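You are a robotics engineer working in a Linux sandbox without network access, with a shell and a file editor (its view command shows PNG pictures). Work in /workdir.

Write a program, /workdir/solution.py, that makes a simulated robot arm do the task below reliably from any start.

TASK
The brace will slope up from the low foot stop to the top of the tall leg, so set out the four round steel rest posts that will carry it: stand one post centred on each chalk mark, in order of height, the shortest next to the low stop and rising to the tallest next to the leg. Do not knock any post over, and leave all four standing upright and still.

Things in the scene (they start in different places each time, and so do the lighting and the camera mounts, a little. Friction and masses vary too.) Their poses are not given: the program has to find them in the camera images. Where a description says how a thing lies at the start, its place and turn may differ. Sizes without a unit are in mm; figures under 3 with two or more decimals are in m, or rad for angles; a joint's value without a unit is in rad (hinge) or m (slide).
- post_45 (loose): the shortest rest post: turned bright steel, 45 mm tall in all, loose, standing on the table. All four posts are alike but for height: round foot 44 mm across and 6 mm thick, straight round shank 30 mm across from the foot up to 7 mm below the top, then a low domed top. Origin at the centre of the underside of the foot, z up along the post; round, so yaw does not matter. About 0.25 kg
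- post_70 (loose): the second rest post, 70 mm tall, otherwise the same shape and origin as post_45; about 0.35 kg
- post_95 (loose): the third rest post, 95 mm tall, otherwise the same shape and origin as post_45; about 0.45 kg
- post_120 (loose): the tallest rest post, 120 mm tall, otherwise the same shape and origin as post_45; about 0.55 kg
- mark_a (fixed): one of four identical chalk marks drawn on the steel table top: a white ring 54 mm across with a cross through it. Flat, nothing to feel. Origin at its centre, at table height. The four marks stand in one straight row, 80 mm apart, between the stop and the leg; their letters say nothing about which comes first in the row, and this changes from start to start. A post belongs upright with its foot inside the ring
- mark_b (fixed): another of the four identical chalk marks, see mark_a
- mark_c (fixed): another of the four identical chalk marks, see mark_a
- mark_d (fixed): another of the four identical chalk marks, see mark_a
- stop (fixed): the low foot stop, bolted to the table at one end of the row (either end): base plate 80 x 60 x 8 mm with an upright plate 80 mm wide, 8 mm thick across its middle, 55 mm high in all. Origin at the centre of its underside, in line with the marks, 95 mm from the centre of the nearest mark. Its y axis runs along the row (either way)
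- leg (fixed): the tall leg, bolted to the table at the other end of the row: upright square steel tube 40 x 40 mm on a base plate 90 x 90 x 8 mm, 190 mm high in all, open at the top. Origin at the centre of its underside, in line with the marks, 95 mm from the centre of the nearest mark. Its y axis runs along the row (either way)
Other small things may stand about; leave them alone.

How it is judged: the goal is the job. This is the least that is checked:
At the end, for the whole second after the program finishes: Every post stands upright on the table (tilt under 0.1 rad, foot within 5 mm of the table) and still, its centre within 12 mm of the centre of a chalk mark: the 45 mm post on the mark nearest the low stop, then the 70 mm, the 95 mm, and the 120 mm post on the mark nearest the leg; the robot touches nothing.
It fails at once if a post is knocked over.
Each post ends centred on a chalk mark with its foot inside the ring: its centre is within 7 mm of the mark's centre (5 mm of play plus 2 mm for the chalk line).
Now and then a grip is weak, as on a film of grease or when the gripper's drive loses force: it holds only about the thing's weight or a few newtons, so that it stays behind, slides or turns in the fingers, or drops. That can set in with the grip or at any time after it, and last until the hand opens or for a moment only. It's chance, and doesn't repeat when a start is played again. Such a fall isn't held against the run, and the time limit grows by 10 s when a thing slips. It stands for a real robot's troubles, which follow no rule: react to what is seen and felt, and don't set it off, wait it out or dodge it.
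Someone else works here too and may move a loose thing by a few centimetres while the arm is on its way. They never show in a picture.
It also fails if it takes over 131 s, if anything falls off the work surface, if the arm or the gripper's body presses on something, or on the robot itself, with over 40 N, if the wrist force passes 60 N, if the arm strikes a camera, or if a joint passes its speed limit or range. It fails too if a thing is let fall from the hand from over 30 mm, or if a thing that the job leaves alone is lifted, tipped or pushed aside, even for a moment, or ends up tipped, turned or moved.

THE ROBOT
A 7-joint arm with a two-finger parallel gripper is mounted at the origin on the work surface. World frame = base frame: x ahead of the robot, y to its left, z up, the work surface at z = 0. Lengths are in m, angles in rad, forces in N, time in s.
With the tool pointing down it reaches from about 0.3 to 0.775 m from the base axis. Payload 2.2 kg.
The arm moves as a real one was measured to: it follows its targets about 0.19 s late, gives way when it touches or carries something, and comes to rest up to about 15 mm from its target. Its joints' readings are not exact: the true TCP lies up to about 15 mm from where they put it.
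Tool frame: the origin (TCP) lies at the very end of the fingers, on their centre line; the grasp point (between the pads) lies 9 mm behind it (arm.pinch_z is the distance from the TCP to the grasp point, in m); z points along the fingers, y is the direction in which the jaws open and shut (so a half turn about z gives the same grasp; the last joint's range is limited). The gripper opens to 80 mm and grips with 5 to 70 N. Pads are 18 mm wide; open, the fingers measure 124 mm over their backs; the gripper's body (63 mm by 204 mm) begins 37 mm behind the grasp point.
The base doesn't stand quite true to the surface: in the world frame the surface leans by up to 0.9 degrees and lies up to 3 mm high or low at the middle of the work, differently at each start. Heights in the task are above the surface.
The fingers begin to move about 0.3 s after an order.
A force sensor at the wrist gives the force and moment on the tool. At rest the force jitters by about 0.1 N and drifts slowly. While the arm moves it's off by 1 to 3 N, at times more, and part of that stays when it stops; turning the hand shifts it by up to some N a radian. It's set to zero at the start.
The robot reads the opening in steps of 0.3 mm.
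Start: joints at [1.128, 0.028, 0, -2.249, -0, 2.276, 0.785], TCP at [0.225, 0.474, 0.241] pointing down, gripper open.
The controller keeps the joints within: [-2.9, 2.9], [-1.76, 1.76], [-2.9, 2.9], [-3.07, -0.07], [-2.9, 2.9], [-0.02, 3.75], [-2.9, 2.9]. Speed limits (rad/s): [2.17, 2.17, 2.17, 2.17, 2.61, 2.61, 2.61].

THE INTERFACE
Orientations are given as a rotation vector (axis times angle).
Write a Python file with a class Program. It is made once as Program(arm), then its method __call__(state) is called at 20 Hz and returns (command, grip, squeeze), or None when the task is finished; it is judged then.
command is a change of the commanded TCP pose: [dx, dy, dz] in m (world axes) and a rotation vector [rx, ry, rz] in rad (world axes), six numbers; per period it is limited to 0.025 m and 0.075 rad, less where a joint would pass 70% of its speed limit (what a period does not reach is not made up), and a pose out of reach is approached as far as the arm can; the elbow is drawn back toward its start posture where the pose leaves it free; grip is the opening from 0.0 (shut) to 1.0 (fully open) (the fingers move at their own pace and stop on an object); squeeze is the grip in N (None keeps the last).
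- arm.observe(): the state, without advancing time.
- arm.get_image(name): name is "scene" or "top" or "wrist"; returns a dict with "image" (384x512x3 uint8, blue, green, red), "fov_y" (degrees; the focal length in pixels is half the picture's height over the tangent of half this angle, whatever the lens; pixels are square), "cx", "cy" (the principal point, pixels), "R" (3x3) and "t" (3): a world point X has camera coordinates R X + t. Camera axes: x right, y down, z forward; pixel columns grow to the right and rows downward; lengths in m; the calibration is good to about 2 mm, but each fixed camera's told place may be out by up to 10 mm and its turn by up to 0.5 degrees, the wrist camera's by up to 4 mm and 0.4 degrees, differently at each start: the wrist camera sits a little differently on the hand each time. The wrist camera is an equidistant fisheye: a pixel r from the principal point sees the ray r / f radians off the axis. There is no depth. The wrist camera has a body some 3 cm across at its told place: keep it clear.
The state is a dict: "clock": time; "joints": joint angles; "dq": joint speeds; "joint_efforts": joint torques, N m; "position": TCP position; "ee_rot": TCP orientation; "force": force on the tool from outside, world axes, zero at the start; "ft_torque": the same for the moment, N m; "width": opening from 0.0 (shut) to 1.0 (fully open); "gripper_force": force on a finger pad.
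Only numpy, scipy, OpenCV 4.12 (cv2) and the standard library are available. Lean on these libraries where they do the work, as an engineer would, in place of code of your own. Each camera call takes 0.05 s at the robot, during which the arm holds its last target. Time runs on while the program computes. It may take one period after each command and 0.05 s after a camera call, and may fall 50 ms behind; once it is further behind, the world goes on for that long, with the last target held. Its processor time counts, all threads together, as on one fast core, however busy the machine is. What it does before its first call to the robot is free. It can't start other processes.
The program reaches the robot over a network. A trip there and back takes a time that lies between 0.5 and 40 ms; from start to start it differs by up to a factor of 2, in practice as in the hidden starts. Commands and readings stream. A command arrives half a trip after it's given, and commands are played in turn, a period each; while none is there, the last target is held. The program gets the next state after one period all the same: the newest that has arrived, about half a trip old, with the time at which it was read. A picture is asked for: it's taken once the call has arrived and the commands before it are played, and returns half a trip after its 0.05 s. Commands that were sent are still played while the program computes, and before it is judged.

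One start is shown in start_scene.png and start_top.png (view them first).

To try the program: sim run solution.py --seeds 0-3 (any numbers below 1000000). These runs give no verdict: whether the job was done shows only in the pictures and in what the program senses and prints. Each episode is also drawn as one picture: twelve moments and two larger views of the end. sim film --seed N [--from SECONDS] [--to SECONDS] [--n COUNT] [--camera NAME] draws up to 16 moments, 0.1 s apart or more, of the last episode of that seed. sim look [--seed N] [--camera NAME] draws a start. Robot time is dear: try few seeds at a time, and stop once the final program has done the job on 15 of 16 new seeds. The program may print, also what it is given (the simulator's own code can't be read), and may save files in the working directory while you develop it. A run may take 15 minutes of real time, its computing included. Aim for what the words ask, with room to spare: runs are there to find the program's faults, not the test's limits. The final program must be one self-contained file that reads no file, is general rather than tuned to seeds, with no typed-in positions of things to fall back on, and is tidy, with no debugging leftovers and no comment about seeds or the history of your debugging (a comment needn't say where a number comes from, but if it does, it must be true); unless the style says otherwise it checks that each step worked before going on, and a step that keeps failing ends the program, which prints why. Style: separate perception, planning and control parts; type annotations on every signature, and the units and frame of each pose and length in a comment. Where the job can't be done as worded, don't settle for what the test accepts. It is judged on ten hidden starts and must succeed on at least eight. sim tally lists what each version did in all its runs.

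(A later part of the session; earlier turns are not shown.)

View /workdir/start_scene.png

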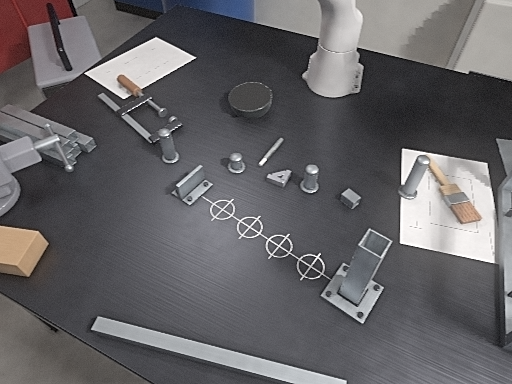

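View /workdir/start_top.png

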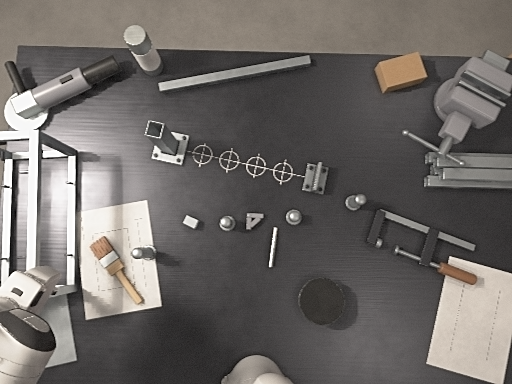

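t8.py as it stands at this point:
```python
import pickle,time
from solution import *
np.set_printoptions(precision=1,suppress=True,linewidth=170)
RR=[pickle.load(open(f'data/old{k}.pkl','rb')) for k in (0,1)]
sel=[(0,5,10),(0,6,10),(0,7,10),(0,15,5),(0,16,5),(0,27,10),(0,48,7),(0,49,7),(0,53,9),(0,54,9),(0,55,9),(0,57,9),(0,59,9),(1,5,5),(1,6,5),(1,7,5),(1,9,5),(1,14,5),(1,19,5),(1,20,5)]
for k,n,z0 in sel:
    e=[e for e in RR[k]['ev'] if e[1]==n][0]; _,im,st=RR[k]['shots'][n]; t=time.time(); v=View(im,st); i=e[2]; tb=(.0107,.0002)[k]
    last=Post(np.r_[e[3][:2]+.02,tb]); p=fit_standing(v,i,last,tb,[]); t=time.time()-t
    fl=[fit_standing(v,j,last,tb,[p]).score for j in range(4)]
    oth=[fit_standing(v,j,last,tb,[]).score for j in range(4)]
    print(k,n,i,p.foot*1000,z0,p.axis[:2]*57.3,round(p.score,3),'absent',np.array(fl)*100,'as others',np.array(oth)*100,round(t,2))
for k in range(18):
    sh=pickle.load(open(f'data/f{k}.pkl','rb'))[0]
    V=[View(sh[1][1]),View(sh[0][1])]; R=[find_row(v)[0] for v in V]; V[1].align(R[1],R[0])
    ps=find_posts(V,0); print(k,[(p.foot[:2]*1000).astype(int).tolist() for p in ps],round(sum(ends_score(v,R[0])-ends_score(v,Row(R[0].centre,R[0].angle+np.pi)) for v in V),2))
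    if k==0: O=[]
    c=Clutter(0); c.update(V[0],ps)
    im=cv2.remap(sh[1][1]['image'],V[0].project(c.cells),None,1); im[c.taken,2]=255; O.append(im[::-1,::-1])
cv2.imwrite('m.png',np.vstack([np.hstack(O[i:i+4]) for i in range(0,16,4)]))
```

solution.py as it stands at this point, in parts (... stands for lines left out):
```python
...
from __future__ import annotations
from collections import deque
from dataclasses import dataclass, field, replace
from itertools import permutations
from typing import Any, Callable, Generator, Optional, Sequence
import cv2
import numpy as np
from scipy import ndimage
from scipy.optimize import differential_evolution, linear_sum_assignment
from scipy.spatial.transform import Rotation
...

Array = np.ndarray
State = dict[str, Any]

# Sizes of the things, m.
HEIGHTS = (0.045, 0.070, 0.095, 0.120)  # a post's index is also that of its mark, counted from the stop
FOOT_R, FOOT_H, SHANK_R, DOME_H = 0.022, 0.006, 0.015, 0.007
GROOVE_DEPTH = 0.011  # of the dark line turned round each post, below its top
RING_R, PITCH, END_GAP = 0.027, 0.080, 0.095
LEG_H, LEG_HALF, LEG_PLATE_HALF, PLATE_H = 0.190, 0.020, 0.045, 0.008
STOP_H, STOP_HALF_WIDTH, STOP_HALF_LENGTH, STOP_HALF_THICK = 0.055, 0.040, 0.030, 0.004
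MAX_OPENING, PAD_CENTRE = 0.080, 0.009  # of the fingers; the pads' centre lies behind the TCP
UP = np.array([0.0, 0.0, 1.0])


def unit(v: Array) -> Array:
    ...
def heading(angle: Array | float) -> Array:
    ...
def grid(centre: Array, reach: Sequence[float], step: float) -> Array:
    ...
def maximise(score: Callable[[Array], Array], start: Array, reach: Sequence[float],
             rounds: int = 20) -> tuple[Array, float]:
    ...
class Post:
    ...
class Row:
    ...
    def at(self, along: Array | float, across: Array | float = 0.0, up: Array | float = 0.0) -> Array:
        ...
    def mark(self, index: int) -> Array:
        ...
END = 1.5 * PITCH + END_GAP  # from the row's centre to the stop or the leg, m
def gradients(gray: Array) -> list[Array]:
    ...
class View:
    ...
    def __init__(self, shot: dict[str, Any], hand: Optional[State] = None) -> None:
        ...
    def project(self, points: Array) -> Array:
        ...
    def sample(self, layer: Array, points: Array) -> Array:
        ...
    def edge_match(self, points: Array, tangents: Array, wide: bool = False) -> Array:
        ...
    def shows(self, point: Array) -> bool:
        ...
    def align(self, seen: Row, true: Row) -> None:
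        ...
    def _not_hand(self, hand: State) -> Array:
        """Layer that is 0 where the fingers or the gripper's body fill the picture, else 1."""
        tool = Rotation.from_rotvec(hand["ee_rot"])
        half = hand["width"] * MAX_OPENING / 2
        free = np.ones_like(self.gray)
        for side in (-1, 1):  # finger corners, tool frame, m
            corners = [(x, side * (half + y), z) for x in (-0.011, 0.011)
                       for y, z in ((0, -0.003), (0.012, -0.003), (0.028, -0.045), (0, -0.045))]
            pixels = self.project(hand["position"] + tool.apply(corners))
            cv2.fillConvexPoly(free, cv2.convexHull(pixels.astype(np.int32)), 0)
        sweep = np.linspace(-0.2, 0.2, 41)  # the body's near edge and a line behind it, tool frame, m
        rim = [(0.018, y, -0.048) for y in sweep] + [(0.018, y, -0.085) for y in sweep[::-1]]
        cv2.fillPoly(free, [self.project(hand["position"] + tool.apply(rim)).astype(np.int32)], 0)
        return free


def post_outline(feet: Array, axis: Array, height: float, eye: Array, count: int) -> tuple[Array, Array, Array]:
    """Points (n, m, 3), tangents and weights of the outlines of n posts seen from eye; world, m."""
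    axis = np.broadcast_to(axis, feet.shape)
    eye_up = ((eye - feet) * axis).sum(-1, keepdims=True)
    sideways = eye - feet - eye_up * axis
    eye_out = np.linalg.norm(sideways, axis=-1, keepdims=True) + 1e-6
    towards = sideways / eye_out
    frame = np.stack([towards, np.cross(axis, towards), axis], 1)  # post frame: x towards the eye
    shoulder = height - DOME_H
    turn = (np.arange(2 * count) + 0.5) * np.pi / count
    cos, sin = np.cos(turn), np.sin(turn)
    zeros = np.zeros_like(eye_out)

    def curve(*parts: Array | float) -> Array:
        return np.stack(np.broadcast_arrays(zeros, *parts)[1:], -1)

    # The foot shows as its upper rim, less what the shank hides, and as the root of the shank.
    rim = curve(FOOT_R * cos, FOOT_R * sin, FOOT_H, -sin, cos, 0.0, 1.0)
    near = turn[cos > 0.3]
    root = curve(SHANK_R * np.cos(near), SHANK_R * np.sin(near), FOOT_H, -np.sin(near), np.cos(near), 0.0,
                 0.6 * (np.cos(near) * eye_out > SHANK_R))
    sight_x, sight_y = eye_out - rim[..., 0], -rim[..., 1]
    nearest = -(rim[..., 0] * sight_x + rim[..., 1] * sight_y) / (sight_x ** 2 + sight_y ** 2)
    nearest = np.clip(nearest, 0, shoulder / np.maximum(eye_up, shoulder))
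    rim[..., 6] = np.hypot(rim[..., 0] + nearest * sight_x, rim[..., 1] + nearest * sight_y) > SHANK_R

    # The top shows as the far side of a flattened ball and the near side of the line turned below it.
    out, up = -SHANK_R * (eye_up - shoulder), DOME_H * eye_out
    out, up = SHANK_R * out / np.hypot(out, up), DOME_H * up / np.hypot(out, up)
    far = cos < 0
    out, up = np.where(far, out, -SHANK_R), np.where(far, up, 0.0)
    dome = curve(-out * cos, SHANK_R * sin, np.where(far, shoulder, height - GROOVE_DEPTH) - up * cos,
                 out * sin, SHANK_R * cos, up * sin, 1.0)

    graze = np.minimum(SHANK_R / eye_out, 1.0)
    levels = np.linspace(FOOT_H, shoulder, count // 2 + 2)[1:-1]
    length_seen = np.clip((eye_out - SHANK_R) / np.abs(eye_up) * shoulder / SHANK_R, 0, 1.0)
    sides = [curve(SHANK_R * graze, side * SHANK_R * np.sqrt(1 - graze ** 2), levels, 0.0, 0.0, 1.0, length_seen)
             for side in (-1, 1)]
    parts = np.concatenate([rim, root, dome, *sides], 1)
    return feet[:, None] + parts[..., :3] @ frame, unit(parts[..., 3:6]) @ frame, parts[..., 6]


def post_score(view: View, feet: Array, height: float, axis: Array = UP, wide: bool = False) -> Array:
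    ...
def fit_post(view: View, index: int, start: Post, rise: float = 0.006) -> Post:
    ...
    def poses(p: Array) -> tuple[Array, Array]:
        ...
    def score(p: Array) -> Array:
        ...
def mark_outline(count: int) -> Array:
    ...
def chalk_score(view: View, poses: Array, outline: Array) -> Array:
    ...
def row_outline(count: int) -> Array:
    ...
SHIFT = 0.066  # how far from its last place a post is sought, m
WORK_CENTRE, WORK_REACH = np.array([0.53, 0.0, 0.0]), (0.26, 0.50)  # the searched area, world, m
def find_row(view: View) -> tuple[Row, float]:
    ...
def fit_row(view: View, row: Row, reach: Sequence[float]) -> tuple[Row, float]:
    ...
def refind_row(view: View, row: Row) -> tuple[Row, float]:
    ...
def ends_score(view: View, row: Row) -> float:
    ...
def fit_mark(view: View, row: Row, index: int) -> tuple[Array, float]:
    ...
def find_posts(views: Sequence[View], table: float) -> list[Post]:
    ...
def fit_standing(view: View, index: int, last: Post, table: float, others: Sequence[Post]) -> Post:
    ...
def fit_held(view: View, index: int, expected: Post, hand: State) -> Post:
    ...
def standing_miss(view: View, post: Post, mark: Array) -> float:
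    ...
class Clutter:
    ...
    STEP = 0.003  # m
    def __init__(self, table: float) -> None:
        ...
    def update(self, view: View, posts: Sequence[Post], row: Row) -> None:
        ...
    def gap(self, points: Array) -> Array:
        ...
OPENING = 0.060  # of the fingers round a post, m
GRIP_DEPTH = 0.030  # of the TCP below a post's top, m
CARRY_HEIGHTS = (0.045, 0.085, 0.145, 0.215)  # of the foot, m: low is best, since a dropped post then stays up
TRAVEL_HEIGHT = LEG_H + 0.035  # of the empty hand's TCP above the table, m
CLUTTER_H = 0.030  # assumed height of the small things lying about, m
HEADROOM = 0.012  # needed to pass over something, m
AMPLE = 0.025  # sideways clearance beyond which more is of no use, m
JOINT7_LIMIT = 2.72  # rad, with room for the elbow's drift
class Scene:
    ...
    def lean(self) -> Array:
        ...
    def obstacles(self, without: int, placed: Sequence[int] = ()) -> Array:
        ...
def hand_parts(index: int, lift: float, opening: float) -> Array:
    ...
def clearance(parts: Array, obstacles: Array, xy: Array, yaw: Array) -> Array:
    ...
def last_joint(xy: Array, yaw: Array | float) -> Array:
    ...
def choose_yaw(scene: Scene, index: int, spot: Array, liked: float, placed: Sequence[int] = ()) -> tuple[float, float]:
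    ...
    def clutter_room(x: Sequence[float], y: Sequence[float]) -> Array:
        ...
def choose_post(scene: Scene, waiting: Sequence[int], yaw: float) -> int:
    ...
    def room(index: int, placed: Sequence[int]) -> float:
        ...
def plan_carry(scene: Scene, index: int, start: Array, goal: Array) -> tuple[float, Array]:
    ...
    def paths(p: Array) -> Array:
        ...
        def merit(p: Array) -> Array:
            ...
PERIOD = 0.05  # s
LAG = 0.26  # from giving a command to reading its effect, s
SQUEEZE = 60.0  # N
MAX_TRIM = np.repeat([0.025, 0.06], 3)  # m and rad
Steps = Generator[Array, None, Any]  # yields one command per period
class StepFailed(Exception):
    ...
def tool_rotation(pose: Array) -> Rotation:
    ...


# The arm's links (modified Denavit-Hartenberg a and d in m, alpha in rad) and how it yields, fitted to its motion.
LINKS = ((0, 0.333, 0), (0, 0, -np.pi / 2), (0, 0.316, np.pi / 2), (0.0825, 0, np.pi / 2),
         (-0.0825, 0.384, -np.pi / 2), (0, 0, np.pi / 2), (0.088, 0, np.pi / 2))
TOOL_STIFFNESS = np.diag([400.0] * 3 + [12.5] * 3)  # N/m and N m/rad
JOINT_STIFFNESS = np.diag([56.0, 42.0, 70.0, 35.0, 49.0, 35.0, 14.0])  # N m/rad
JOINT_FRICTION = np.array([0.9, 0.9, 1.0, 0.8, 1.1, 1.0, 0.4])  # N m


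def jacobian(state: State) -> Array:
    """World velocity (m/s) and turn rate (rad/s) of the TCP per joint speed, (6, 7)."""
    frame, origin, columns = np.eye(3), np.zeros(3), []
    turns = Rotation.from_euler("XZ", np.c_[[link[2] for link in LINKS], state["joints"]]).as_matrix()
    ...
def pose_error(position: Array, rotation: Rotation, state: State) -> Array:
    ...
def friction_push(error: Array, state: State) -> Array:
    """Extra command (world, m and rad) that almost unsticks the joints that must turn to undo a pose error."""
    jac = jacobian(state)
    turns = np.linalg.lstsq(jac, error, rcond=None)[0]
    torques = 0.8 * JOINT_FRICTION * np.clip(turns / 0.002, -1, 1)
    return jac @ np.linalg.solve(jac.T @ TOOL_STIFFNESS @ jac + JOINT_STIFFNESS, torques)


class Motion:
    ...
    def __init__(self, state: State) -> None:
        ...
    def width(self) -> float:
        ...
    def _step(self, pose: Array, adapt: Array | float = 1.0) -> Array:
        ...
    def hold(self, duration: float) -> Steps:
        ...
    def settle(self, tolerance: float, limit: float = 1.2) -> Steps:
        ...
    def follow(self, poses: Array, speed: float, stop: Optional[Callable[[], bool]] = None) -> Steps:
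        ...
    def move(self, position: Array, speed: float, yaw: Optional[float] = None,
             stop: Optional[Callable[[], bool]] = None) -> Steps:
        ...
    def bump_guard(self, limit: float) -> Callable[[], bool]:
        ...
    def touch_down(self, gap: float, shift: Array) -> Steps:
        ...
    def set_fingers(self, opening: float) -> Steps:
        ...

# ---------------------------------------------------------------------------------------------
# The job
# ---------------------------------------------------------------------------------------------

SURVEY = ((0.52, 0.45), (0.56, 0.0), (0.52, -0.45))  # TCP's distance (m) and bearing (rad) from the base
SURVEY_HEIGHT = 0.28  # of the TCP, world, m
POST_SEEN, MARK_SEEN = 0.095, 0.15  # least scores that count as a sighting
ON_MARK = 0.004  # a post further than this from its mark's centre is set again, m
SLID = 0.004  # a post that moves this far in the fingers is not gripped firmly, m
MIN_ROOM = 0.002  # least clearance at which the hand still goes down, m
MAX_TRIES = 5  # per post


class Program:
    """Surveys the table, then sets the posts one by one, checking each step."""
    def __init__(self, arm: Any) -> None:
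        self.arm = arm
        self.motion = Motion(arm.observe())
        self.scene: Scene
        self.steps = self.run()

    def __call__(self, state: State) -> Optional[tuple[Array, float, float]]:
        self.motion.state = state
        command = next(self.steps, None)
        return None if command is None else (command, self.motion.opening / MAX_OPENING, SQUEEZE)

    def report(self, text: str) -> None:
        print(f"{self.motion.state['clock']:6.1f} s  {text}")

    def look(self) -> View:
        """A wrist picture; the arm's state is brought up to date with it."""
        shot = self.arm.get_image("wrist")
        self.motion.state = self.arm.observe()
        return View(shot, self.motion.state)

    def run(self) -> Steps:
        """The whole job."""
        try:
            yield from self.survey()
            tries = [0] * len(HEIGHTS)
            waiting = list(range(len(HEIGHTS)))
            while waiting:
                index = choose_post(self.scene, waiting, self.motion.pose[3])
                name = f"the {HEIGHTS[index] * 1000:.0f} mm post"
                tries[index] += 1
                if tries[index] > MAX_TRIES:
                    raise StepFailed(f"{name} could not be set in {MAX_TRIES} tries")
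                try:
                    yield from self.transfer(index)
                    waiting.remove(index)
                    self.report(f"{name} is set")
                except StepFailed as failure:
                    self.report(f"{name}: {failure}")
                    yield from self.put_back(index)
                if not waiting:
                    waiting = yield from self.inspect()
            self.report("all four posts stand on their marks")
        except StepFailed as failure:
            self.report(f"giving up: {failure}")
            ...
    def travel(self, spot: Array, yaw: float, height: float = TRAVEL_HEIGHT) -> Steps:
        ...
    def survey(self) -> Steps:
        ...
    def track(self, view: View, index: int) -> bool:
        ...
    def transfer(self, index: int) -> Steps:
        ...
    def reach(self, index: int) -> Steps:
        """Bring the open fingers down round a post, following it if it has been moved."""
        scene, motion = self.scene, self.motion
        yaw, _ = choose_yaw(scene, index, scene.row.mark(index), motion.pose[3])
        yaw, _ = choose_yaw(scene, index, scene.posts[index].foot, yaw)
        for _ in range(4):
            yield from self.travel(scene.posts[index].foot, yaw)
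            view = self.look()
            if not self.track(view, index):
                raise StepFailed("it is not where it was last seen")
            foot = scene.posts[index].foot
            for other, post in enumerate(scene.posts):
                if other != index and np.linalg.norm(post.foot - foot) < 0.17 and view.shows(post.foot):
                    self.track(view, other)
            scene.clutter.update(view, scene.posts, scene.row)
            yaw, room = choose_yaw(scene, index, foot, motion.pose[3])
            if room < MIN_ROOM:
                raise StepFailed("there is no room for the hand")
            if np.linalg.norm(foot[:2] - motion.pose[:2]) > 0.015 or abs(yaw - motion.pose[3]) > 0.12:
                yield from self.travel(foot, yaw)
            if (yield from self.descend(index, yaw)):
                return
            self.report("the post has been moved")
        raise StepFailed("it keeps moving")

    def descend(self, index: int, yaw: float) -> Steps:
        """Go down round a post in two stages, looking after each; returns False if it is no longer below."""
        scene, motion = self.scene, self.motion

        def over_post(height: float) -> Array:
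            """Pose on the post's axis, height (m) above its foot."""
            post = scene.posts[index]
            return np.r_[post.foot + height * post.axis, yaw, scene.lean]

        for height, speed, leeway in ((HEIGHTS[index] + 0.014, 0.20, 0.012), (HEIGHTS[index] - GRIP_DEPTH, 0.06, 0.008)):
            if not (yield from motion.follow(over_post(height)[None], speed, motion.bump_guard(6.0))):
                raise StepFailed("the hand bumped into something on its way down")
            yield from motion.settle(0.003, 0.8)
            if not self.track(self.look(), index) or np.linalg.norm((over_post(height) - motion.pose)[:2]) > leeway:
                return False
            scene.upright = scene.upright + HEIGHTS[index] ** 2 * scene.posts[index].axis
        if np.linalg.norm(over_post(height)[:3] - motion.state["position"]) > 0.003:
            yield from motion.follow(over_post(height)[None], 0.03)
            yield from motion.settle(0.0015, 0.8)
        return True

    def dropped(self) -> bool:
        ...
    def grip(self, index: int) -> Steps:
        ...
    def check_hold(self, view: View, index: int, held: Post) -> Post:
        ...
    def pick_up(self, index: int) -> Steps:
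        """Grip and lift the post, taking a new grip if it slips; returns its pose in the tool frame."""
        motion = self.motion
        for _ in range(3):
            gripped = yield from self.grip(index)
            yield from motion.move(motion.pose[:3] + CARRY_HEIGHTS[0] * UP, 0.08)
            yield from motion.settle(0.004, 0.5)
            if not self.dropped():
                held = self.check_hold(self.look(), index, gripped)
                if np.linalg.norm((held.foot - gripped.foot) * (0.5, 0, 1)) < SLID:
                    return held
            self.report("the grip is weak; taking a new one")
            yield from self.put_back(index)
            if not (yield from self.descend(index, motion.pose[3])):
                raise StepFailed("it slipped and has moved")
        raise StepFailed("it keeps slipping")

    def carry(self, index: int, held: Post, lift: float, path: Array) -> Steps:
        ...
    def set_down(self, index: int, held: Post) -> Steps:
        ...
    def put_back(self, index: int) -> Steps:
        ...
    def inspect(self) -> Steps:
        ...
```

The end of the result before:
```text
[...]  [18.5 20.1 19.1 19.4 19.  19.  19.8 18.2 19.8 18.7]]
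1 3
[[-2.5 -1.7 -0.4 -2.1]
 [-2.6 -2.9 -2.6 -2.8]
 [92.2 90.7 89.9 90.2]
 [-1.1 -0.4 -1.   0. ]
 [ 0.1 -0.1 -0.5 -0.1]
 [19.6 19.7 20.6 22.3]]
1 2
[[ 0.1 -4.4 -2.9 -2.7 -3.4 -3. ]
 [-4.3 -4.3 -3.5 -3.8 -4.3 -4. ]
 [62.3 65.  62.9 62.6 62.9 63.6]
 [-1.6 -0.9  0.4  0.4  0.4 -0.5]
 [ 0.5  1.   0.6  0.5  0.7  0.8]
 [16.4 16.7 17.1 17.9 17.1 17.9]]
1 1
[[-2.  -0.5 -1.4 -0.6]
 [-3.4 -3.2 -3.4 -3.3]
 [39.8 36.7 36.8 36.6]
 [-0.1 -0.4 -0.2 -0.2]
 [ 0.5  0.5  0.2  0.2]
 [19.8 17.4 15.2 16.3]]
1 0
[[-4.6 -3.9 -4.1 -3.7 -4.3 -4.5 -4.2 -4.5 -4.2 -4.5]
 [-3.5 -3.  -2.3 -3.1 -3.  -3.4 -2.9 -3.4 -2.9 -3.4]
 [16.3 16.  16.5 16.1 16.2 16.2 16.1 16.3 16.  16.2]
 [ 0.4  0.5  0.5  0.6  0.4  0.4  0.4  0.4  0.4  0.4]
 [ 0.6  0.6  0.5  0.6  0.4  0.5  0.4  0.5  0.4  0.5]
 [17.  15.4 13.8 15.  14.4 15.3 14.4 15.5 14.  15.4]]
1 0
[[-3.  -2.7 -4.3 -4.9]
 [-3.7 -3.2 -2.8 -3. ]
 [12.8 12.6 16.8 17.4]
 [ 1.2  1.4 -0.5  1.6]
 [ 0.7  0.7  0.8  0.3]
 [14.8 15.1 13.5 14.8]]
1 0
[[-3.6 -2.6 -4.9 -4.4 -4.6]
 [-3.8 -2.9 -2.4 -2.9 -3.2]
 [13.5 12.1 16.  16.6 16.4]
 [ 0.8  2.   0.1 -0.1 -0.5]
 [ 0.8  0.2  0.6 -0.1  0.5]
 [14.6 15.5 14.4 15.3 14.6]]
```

```bash
cd /workdir; cat > t11.py <<'E'
import pickle,time,exp
from exp import *
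from multiprocessing import Pool
np.set_printoptions(precision=1,suppress=True,linewidth=170)
RR={k:pickle.load(open(f'data/old{k}.pkl','rb')) for k in (0,2,3)}
C=[]
for k,ns in ((0,(11,13,22,24,32,34,44,46,27,28,39,40,55,57,59)),(2,(11,19,28,51,53,55,57,58)),(3,(11,18,20,27,35,37,39,42,43,46,47))):
    for n in ns:
        es=[e for e in RR[k]['ev'] if e[1]==n]; v=View(*RR[k]['shots'][n][1:]); i=es[0][2]
        ms=[e for e in RR[k]['ev'] if e[0]=='fit_mark' and e[2]==i]; m=min(ms,key=lambda e:abs(e[1]-n))[3]
        rr=[e for e in RR[k]['ev'] if e[0]=='refind_row'][1]; row=Row(rr[3],rr[4]+(0 if np.sin(rr[4])>0 else np.pi)); row.centre=row.centre+m-row.mark(i)
        m,_=fit_mark(v,row,i)
        exp.P.update(oz=.008,wo=1.5,wg=1.5,wr=.6,ws=.6)
        p=fit_standing(v,i,Post(m),m[2],[]); C.append((v,i,m,p))
def ev(p):
    exp.P.update(p); o=[]
    for v,i,m,p0 in C:
        r=fit_post(v,i,p0); o.append((i,(r.foot[2]-m[2])*1000,r.score*100))
    o=np.array(o); return round(o[:,2].mean(),2),[round(np.median(o[o[:,0]==i,1]),1).item() for i in range(4)],round(o[:,1].std(),2)
if __name__=='__main__':
  B=dict(exp.P)
  with Pool(4) as pool:
    for nm,vals in (('oz',[.006,.007,.008,.009,.010]),('gz',[.010,.011,.012,.013]),('rz',[.002,.003,.004,.005,.006]),('rr',[.021,.0215,.022,.0225]),('oz',[.007,.008,.0085,.009]),('gz',[.010,.011,.012,.013])):
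        r=pool.map(ev,[{**B,nm:v} for v in vals]); B[nm]=vals[np.argmax([x[0] for x in r])]
        for v,x in zip(vals,r): print(nm,v,*x)
  a=RR[2]['shots'][51][1]['image'][200:384,185:325]; b=RR[0]['shots'][51][1]['image'][20:204,100:260]
  cv2.imwrite('m.png',cv2.resize(np.hstack([a,b]),None,fx=5,fy=5,interpolation=cv2.INTER_CUBIC))
E
OMP_NUM_THREADS=1 python3 t11.py
```

View /workdir/m.png

```text
oz 0.006 19.62 [-7.5, -1.3, -1.3, -1.9] 5.56
oz 0.007 19.84 [-7.7, -1.3, -1.3, -1.9] 5.48
oz 0.008 19.94 [-5.9, -1.2, -1.2, -1.7] 5.14
oz 0.009 20.02 [-7.2, -0.8, -1.2, -1.6] 5.05
oz 0.01 20.05 [-4.9, -0.9, -1.3, -1.6] 4.72
gz 0.01 19.84 [-4.4, -0.7, -0.9, -1.0] 5.03
gz 0.011 20.05 [-4.9, -0.9, -1.3, -1.6] 4.72
gz 0.012 20.1 [-5.3, -1.0, -1.8, -2.4] 4.18
gz 0.013 19.76 [-5.5, -0.6, -2.5, -3.3] 4.74
rz 0.002 20.32 [-4.1, -0.6, -2.0, -2.3] 4.68
rz 0.003 20.36 [-4.6, -0.6, -1.9, -2.5] 4.43
rz 0.004 20.2 [-5.4, -0.7, -1.9, -2.3] 4.76
rz 0.005 20.09 [-4.7, -0.9, -1.9, -2.2] 4.44
rz 0.006 20.1 [-5.3, -1.0, -1.8, -2.4] 4.18
rr 0.021 19.79 [-4.6, -0.9, -1.7, -2.3] 4.55
rr 0.0215 20.09 [-4.6, -1.0, -1.7, -2.4] 4.51
rr 0.022 20.36 [-4.6, -0.6, -1.9, -2.5] 4.43
rr 0.0225 20.32 [-4.6, -0.5, -2.1, -2.3] 4.28
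oz 0.007 19.9 [-6.4, -0.6, -2.0, -2.3] 5.1
oz 0.008 19.9 [-6.2, -1.1, -2.0, -2.3] 5.02
oz 0.0085 19.99 [-6.4, -0.8, -1.9, -2.3] 4.78
oz 0.009 20.07 [-6.1, -0.5, -2.1, -2.2] 5.05
gz 0.01 19.98 [-5.0, -0.8, -1.1, -1.1] 5.04
gz 0.011 20.11 [-6.3, -0.9, -1.4, -1.9] 5.22
gz 0.012 20.07 [-6.1, -0.5, -2.1, -2.2] 5.05
gz 0.013 20.04 [-6.4, -0.7, -2.6, -3.4] 4.8
```

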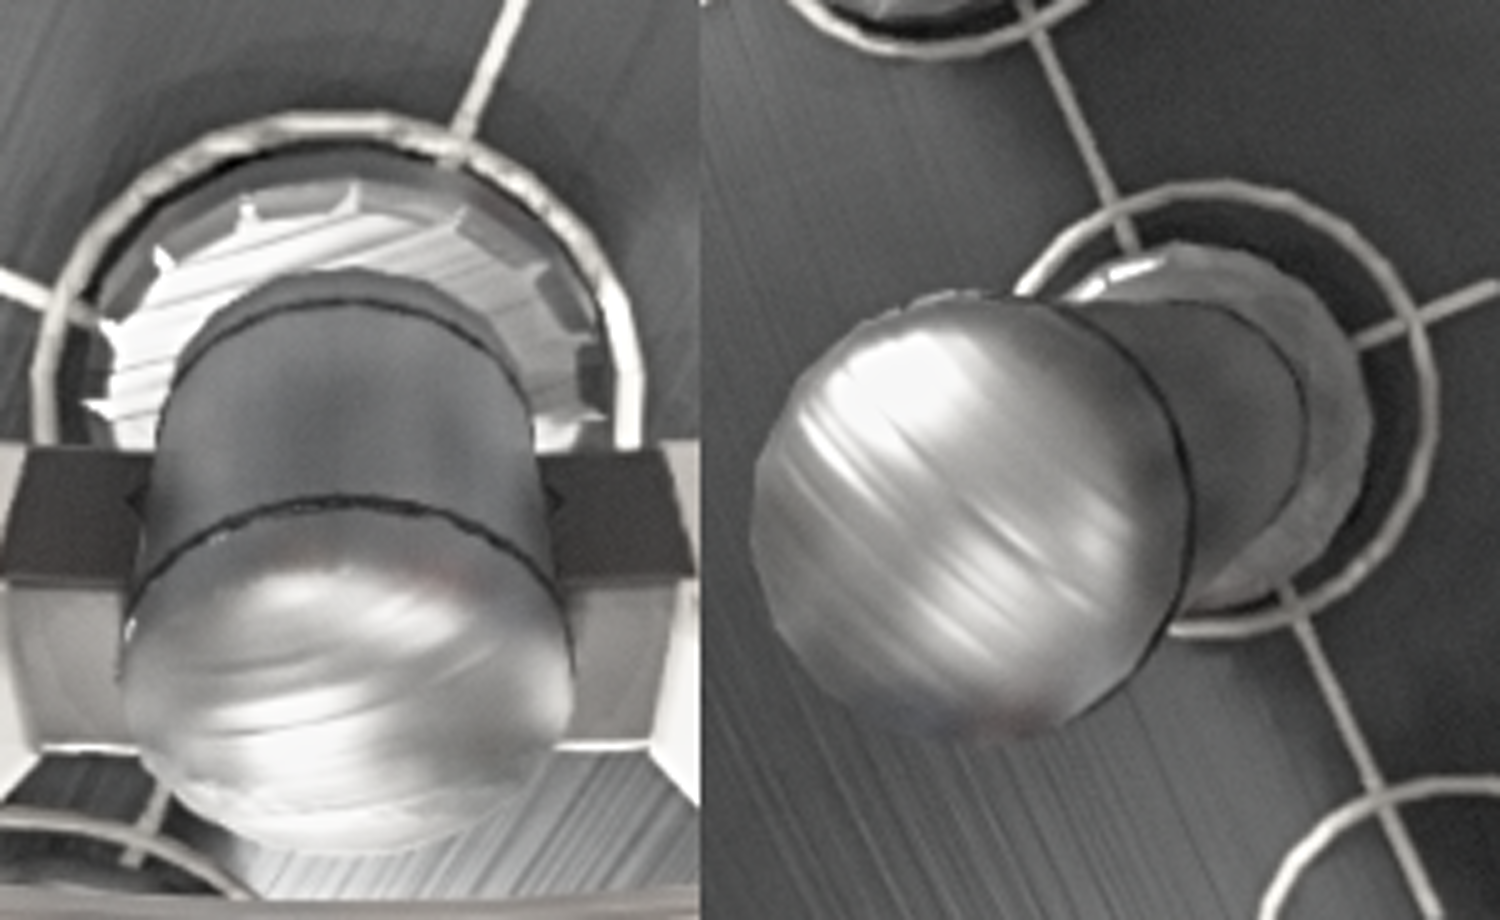

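```bash
cd /workdir; python3 - <<'E'
s=open('exp.py').read()
s=s.replace("    # The top shows as","    root2 = curve(SHANK_R * np.cos(near), SHANK_R * np.sin(near), FOOT_H, -np.sin(near), np.cos(near), 0.0, P['w2'] * (np.cos(near) * eye_out > SHANK_R))\n    # The top shows as").replace("[rim, root, dome","[rim, root, root2, dome").replace("ws=1.)","ws=1.,w2=.5)")
open('exp.py','w').write(s)
s=open('t11.py').read().replace("oz=.008,","oz=.0105,rz=.004,").replace("[.006,.007,.008,.009,.010]","[.009,.010,.011,.012,.013]").replace("[.007,.008,.0085,.009]","[.0095,.010,.0105,.011,.012]").replace("[.010,.011,.012,.013]","[.009,.010,.0105,.011,.012]").replace("11,19,28,51,53,55,57,58","11,19,28,57,58")
open('t11.py','w').write(s)
s=open('t10.py').read()
s=s[:s.index("if __name__")]+'''
B=dict(exp.P); B.update(wo=1.5,wg=1.5,wr=.6,ws=.6,oz=.0105,gz=.0105,rz=.004)
print(ev(B,True,True))
'''
open('t10.py','w').write(s)
E
OMP_NUM_THREADS=1 python3 t11.py;OMP_NUM_THREADS=1 python3 t10.py
```

```text
oz 0.009 20.94 [-0.5, -0.6, -1.5, -1.9] 1.04
oz 0.01 21.21 [-0.3, -0.6, -1.4, -2.0] 1.07
oz 0.011 21.49 [-0.3, -0.8, -1.3, -1.9] 1.06
oz 0.012 21.49 [-0.1, -0.7, -1.2, -1.8] 1.11
oz 0.013 21.0 [-0.4, -0.5, -1.2, -1.7] 1.19
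gz 0.009 20.96 [0.2, -0.6, -0.6, -0.4] 0.78
gz 0.01 21.37 [0.1, -0.8, -0.7, -1.1] 0.84
gz 0.0105 21.46 [-0.1, -0.6, -1.1, -1.4] 0.86
gz 0.011 21.49 [-0.3, -0.8, -1.3, -1.9] 1.06
gz 0.012 21.45 [-0.4, -0.5, -2.0, -2.4] 1.38
rz 0.002 21.37 [-0.2, -0.7, -1.3, -1.9] 1.12
rz 0.003 21.51 [-0.3, -0.6, -1.4, -1.9] 1.11
rz 0.004 21.49 [-0.3, -0.8, -1.3, -1.9] 1.06
rz 0.005 21.33 [-0.2, -0.8, -1.3, -1.9] 1.05
rz 0.006 21.1 [-0.4, -0.8, -1.3, -1.8] 1.1
rr 0.021 20.75 [0.2, -0.8, -1.3, -1.8] 1.2
rr 0.0215 21.23 [0.1, -0.7, -1.3, -1.9] 1.14
rr 0.022 21.51 [-0.3, -0.6, -1.4, -1.9] 1.11
rr 0.0225 21.33 [-0.6, -0.9, -1.5, -2.0] 1.0
oz 0.0095 21.18 [-0.3, -0.8, -1.5, -2.0] 1.09
oz 0.01 21.33 [-0.2, -0.7, -1.4, -2.0] 1.11
oz 0.0105 21.45 [-0.3, -0.6, -1.4, -2.0] 1.08
oz 0.011 21.51 [-0.3, -0.6, -1.4, -1.9] 1.11
oz 0.012 21.33 [0.1, -0.6, -1.2, -1.8] 1.17
gz 0.009 21.03 [0.2, -0.6, -0.6, -0.4] 0.77
gz 0.01 21.42 [0.0, -0.8, -0.7, -1.1] 1.02
gz 0.0105 21.47 [-0.1, -0.8, -1.4, -1.4] 1.1
gz 0.011 21.51 [-0.3, -0.6, -1.4, -1.9] 1.11
gz 0.012 21.4 [-0.7, -0.6, -2.1, -2.4] 1.17
0 3
[[-1.3 -1.8  0.7 -0.7]
 [ 1.   1.2  1.6  1. ]
 [89.1 90.3 90.3 90.4]
 [ 0.5 -0.3 -1.2 -0.6]
 [ 0.2  0.1  0.1  0.1]
 [25.9 25.6 24.6 26.4]]
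0 2
[[-0.4 -1.8  1.5 -0.3 -0.5]
 [ 1.1  1.9  2.   1.8  1.7]
 [63.8 64.5 64.5 64.3 64.6]
 [ 0.9  0.2 -1.   0.1 -0.1]
 [-0.2 -0.5 -0.4 -0.3 -0.3]
 [23.4 24.7 23.3 22.6 24. ]]
0 1
[[-1.9 -1.4 -1.2 -1.2]
 [ 0.9  1.6  1.8  1.4]
 [37.1 37.7 37.6 37.6]
 [ 0.9  1.   0.8  0.5]
 [-0.3 -0.3 -0.3 -0.3]
 [19.1 19.6 17.7 20.6]]
0 0
[[-2.1 -2.6 -3.2 -2.6 -2.8 -2.1 -2.  -2.1 -2.  -2.2]
 [ 0.6  0.8  0.4  0.5  0.3  0.8  0.1  0.9 -0.   1.1]
 [14.2 15.6 15.5 15.4 14.6 14.5 14.6 14.4 14.5 14.6]
 [ 1.4  0.3  0.7  0.5  0.9  0.9  0.8  0.9  0.8  0.9]
 [ 0.7  0.9  1.1  0.8  1.1  1.   1.3  1.1  1.4  0.8]
 [18.  19.7 18.5 19.4 19.4 19.8 20.3 18.7 20.1 19.2]]
1 3
[[-1.  -0.9 -1.4 -1.1]
 [-2.8 -2.8 -3.  -2.9]
 [88.8 89.1 89.6 88.8]
 [ 0.6  0.5 -0.2  0.7]
 [-0.  -0.1 -0.2 -0.1]
 [20.4 20.7 21.4 23.4]]
1 2
[[-1.8 -3.7 -2.  -1.9 -2.8 -2.1]
 [-4.5 -4.2 -3.3 -3.8 -4.2 -3.9]
 [61.7 64.1 61.4 62.3 62.8 62.4]
 [ 0.7 -0.   1.5  0.4  0.4  0.4]
 [ 0.6  0.8  0.4  0.6  0.7  0.7]
 [17.3 17.7 17.6 18.4 17.5 18.5]]
1 1
[[-0.6  0.7 -0.4  0.4]
 [-3.3 -3.2 -3.5 -3.3]
 [39.2 35.3 35.8 35.3]
 [-0.8  0.7  0.8  0.9]
 [ 0.5  0.5  0.3  0.3]
 [20.6 16.6 15.1 15.7]]
1 0
[[-3.4 -2.9 -2.9 -2.7 -2.8 -3.3 -2.8 -3.3 -2.7 -3.3]
 [-3.8 -3.3 -2.5 -3.4 -3.1 -3.5 -3.  -3.7 -3.  -3.5]
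 [15.1 15.  15.4 15.1 15.  15.  15.  15.2 14.9 15.1]
 [ 1.6  1.8  1.8  1.9  1.3  1.6  1.5  1.6  1.3  1.7]
 [ 1.2  1.3  0.9  1.2  0.7  1.   0.6  1.1  0.7  1. ]
 [16.2 14.6 12.9 14.4 14.  14.5 14.  14.8 13.6 14.7]]
1 0
[[-3.1 -3.1 -3.3 -3.8]
 [-3.6 -3.2 -2.6 -2.9]
 [14.5 14.9 16.3 16.8]
 [ 1.1  1.   0.5  2.4]
 [ 0.6  0.7  0.5  0.2]
 [14.  13.8 13.2 14. ]]
1 0
[[-3.4 -3.2 -3.6 -2.8 -3.2]
 [-3.7 -3.  -2.5 -3.2 -3.1]
 [14.3 14.7 14.9 15.1 15.3]
 [ 1.4  1.5  1.3  1.   0.7]
 [ 0.6  0.3  0.8  0.9  0.5]
 [13.8 13.7 13.8 14.8 14.1]]
(np.float64(18.626007890429257), array([0.5, 0.3, 0.6, 0.4, 0.1]))
```

```bash
cd /workdir; python3 - <<'E'
exec(open('ed.py').read())
rep("((0, -0.003), (0.012, -0.003), (0.028, -0.045), (0, -0.045))","((0.002, -0.004), (0.012, -0.004), (0.028, -0.045), (0.007, -0.045))")
rep("[(0.018, y, -0.048) for y in sweep]","[(0.012, y, -0.048) for y in sweep]")
rep("GROOVE_DEPTH = 0.011  # of the dark line turned round each post, below its top\n","LOW_GROOVE, HIGH_GROOVE = 0.0113, 0.0102  # dark lines turned round each post: above its foot, below its top\nRIM_H = 0.0035  # where the edge of the chamfered foot shows\n")
cut("    # The foot shows as","    sight_x, sight_y",'''    # The foot shows as its rim, less what the shank hides.
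    rim = curve(FOOT_R * cos, FOOT_R * sin, RIM_H, -sin, cos, 0.0, 0.6)
''')
rep("rim[..., 6] = np.hypot(","rim[..., 6] *= np.hypot(")
cut("    # The top shows as","    parts = np.concat",'''    # The root of the shank and the grooves show on the near side; the grooves are the surest lines of all.
    c, s = cos[cos > 0.2], sin[cos > 0.2]
    bands = [curve(SHANK_R * c, SHANK_R * s, level, -s, c, 0.0, weight * (c * eye_out > SHANK_R))
             for level, weight in ((FOOT_H, 0.5), (LOW_GROOVE, 1.5), (height - HIGH_GROOVE, 1.5))]

    # The dome shows as the far side of a flattened ball.
    out, up = SHANK_R * (eye_up - shoulder), DOME_H * eye_out
    out, up = SHANK_R * out / np.hypot(out, up), DOME_H * up / np.hypot(out, up)
    c, s = cos[cos < 0.2], sin[cos < 0.2]
    dome = curve(out * c, SHANK_R * s, shoulder - up * c, -out * s, SHANK_R * c, up * s, 1.0)

    # The sides of the shank count for less the more steeply they are seen.
    graze = np.minimum(SHANK_R / eye_out, 1.0)
    levels = np.linspace(FOOT_H, shoulder, count // 2 + 2)[1:-1]
    weight = 0.6 * np.clip((eye_out - SHANK_R) / np.abs(eye_up) * shoulder / SHANK_R, 0, 1)
    sides = [curve(SHANK_R * graze, side * SHANK_R * np.sqrt(1 - graze ** 2), levels, 0.0, 0.0, 1.0, weight)
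             for side in (-1, 1)]
''')
rep("[rim, root, dome, *sides]","[rim, *bands, dome, *sides]")
rep("np.array([0.9, 0.9, 1.0, 0.8, 1.1, 1.0, 0.4])  # N m","np.array([0.3, 0.7, 0.3, 0.7, 0.7, 0.8, 0.3])  # the part that is compensated, N m")
rep("torques = 0.8 * JOINT_FRICTION * np.clip(turns / 0.002","torques = JOINT_FRICTION * np.clip(turns / 0.0025")
rep("if np.linalg.norm((held.foot - gripped.foot) * (0.5, 0, 1)) < SLID:","if held.foot[2] - gripped.foot[2] < SLID and abs(held.axis[0] - gripped.axis[0]) < SWUNG:")
rep("SLID = 0.004  # a post that moves this far in the fingers is not gripped firmly, m","SLID, SWUNG = 0.0045, 0.09  # a post that moves this far in the fingers is not gripped firmly, m and rad")
# drift
rep('''        self.scene: Scene
''','''        self.scene: Scene
        self.drifts: list[Array] = []  # where posts proved to be, less where they seemed from above; see look
''')
cut("    def look(","    def run(",'''    def look(self) -> View:
        """A wrist picture; the arm's state is brought up to date with it.

        The joint readings err differently high up and low down. A picture from high up is therefore
        shifted by the mean drift, which is kept in axes that turn with the arm's base (m)."""
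        shot = self.arm.get_image("wrist")
        state = self.motion.state = self.arm.observe()
        view = View(shot, state)
        if self.drifts and state["position"][2] > self.scene.row.centre[2] + LEG_H:
            view.origin += base_turn(state["position"]).apply(np.mean(self.drifts, axis=0))
        return view

    def learn_drift(self, index: int, seemed: Array) -> None:
        """Compare a post seen close up with the world point (m) where its foot seemed to be from above."""
        scene = self.scene
        drift = base_turn(seemed).inv().apply(scene.posts[index].foot - seemed) * (1, 1, 0)
        if self.drifts:
            self.drifts.append(np.mean(self.drifts, axis=0) + drift)
            return
        self.drifts.append(drift)
        scene.row = replace(scene.row, centre=scene.row.centre + base_turn(scene.row.centre).apply(drift))
        for post in scene.posts[:index] + scene.posts[index + 1:]:
            post.foot = post.foot + base_turn(post.foot).apply(drift)

''')
rep('''def grid(''','''def base_turn(point: Array) -> Rotation:
    """The turn about the base axis that faces a world point, m."""
    return Rotation.from_euler("z", np.arctan2(point[1], point[0]))


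def grid(''')
rep('''            if (yield from self.descend(index, yaw)):
                return
''','''            if (yield from self.descend(index, yaw)):
                self.learn_drift(index, foot)
                return
''')
rep("0.20, 0.012), (HEIGHTS","0.20, 0.015), (HEIGHTS")
rep("POST_SEEN, MARK_SEEN = 0.095, 0.15","POST_SEEN, MARK_SEEN = 0.11, 0.12")
save()
E
sed -i 's/^for k in range(18)/for k in range(18)/; s/c.update(V\[0\],ps)/c.update(V[0],ps,R[0])/' t8.py; OMP_NUM_THREADS=1 python3 t8.py
```

```text
0 5 3 [570.8 351.9  10.6] 10 [-1.1 -0.1] 0.181 absent [8.9 7.3 6.9 6.5] as others [14.4 14.  11.9 18.1] 0.15
0 6 3 [567.5 354.8  11. ] 10 [-1.2  0.1] 0.244 absent [ 6.4  6.9 12.4  8.8] as others [12.1 14.9 12.5 24.4] 0.31
0 7 3 [566.1 356.3  11.4] 10 [-1.1 -0.1] 0.244 absent [5.1 7.5 7.6 5.3] as others [13.8 13.8 13.4 24.4] 0.33
0 15 2 [ 445.5 -235.1    5.8] 5 [-0.3 -0.3] 0.284 absent [12.7 10.  11.6 12.4] as others [12.7 17.8 28.4 16.4] 0.26
0 16 2 [ 445.7 -233.6    4.3] 5 [-0.6  0.8] 0.252 absent [10.3  8.7  8.6  8.5] as others [13.2 14.2 25.2 12.7] 0.25
0 27 2 [648.   15.7   9.1] 10 [-1.  -0.2] 0.263 absent [9.7 8.  9.5 7.7] as others [16.2 15.9 26.3 15.4] 0.26
0 48 1 [434.6 -41.6   6.9] 7 [-0.2 -0.4] 0.241 absent [11.7  8.8  8.7  8.3] as others [12.1 24.1 13.3 12.3] 0.28
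0 49 1 [434.6 -40.6   7.3] 7 [-0.  -0.5] 0.224 absent [10.1  9.   7.7  9.7] as others [10.1 22.4  7.7  9.7] 0.28
0 53 1 [653.    0.4  10.8] 9 [-1.   1.4] 0.161 absent [11.1 15.7 10.6 10.4] as others [16.6 16.1 15.9 16. ] 0.13
0 54 1 [653.8 -79.7   6.3] 9 [-0.   1.2] 0.156 absent [17.7 16.2 23.2 11.3] as others [17.7 15.6 10.6 10.5] 0.27
0 55 1 [654.6 -78.    8.4] 9 [-0.   1.7] 0.146 absent [6.1 5.4 8.9 5.4] as others [ 7.5 14.6  8.9  5.4] 0.26
0 57 1 [656.7 -78.6   7.5] 9 [-0.5  0.8] 0.158 absent [6.7 9.2 5.8 7.7] as others [10.7 15.8 11.2 11.4] 0.28
0 59 1 [656.2 -78.3   8.1] 9 [-0.1  1.4] 0.2 absent [6.  6.5 7.8 7.7] as others [12.  20.  11.6 11.2] 0.26
1 5 3 [ 467.5 -395.4    0.1] 5 [-0.6  1.5] 0.174 absent [9.  4.  5.4 6.3] as others [16.5 14.  15.  17.4] 0.14
1 6 3 [ 470.7 -392.5    6.6] 5 [0.9 1.5] 0.186 absent [4.5 6.2 6.4 5.6] as others [11.8 14.2 14.2 18.6] 0.28
1 7 3 [ 471.1 -389.9    5.7] 5 [0.9 0.9] 0.258 absent [4.5 7.7 8.4 4.3] as others [14.4 15.9 14.8 25.8] 0.26
1 9 3 [ 470.2 -389.     4.8] 5 [0.6 1.2] 0.181 absent [5.4 4.8 6.6 7.1] as others [13.  11.2 14.7 18.1] 0.26
1 14 3 [ 475.8 -387.7    4.9] 5 [1.5 1.7] 0.207 absent [8.  9.8 9.4 9.5] as others [14.2 15.2 15.2 20.7] 0.25
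1 19 3 [ 478.2 -387.4    5. ] 5 [1.5 1.9] 0.22 absent [7.3 8.5 8.8 8.5] as others [15.8 16.2 16.6 22. ] 0.25
1 20 3 [ 477.7 -386.9   -1.3] 5 [0.3 0.7] 0.221 absent [7.1 8.8 6.4 6.3] as others [15.6 17.6 16.6 22.1] 0.27
0 [[470, 192], [438, -32], [450, -228], [570, 368]] 2.82
1 [[450, 40], [434, 164], [450, -72], [470, -368]] 2.59
2 [[522, -136], [534, 72], [498, -52], [530, 248]] 2.54
3 [[474, 244], [434, -252], [438, 92], [462, -96]] -2.71
4 [[514, 284], [462, 64], [426, -48], [458, -188]] -2.44
5 [[542, 28], [410, 116], [546, -312], [514, 164]] -2.84
6 [[482, -92], [498, 152], [462, 276], [394, -356]] 2.56
7 [[578, 44], [422, 180], [530, -296], [450, -60]] 3.01
8 [[430, 100], [446, -92], [438, -276], [434, 244]] 3.15
9 [[470, 148], [542, -140], [538, 324], [494, -248]] -2.55
10 [[378, 192], [330, 328], [422, -128], [402, -356]] -2.42
11 [[494, -100], [366, 208], [406, -352], [578, 180]] -2.79
12 [[514, 384], [486, -8], [434, 76], [470, -288]] -2.73
13 [[418, -348], [474, 212], [446, -76], [566, 176]] 3.05
14 [[350, 388], [462, 0], [490, -248], [466, -108]] 2.57
15 [[434, 272], [442, 92], [530, -192], [382, -300]] 3.06
16 [[326, -336], [458, -8], [446, -172], [410, 372]] 2.96
17 [[450, 96], [422, 284], [434, -224], [450, -68]] -2.78
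```

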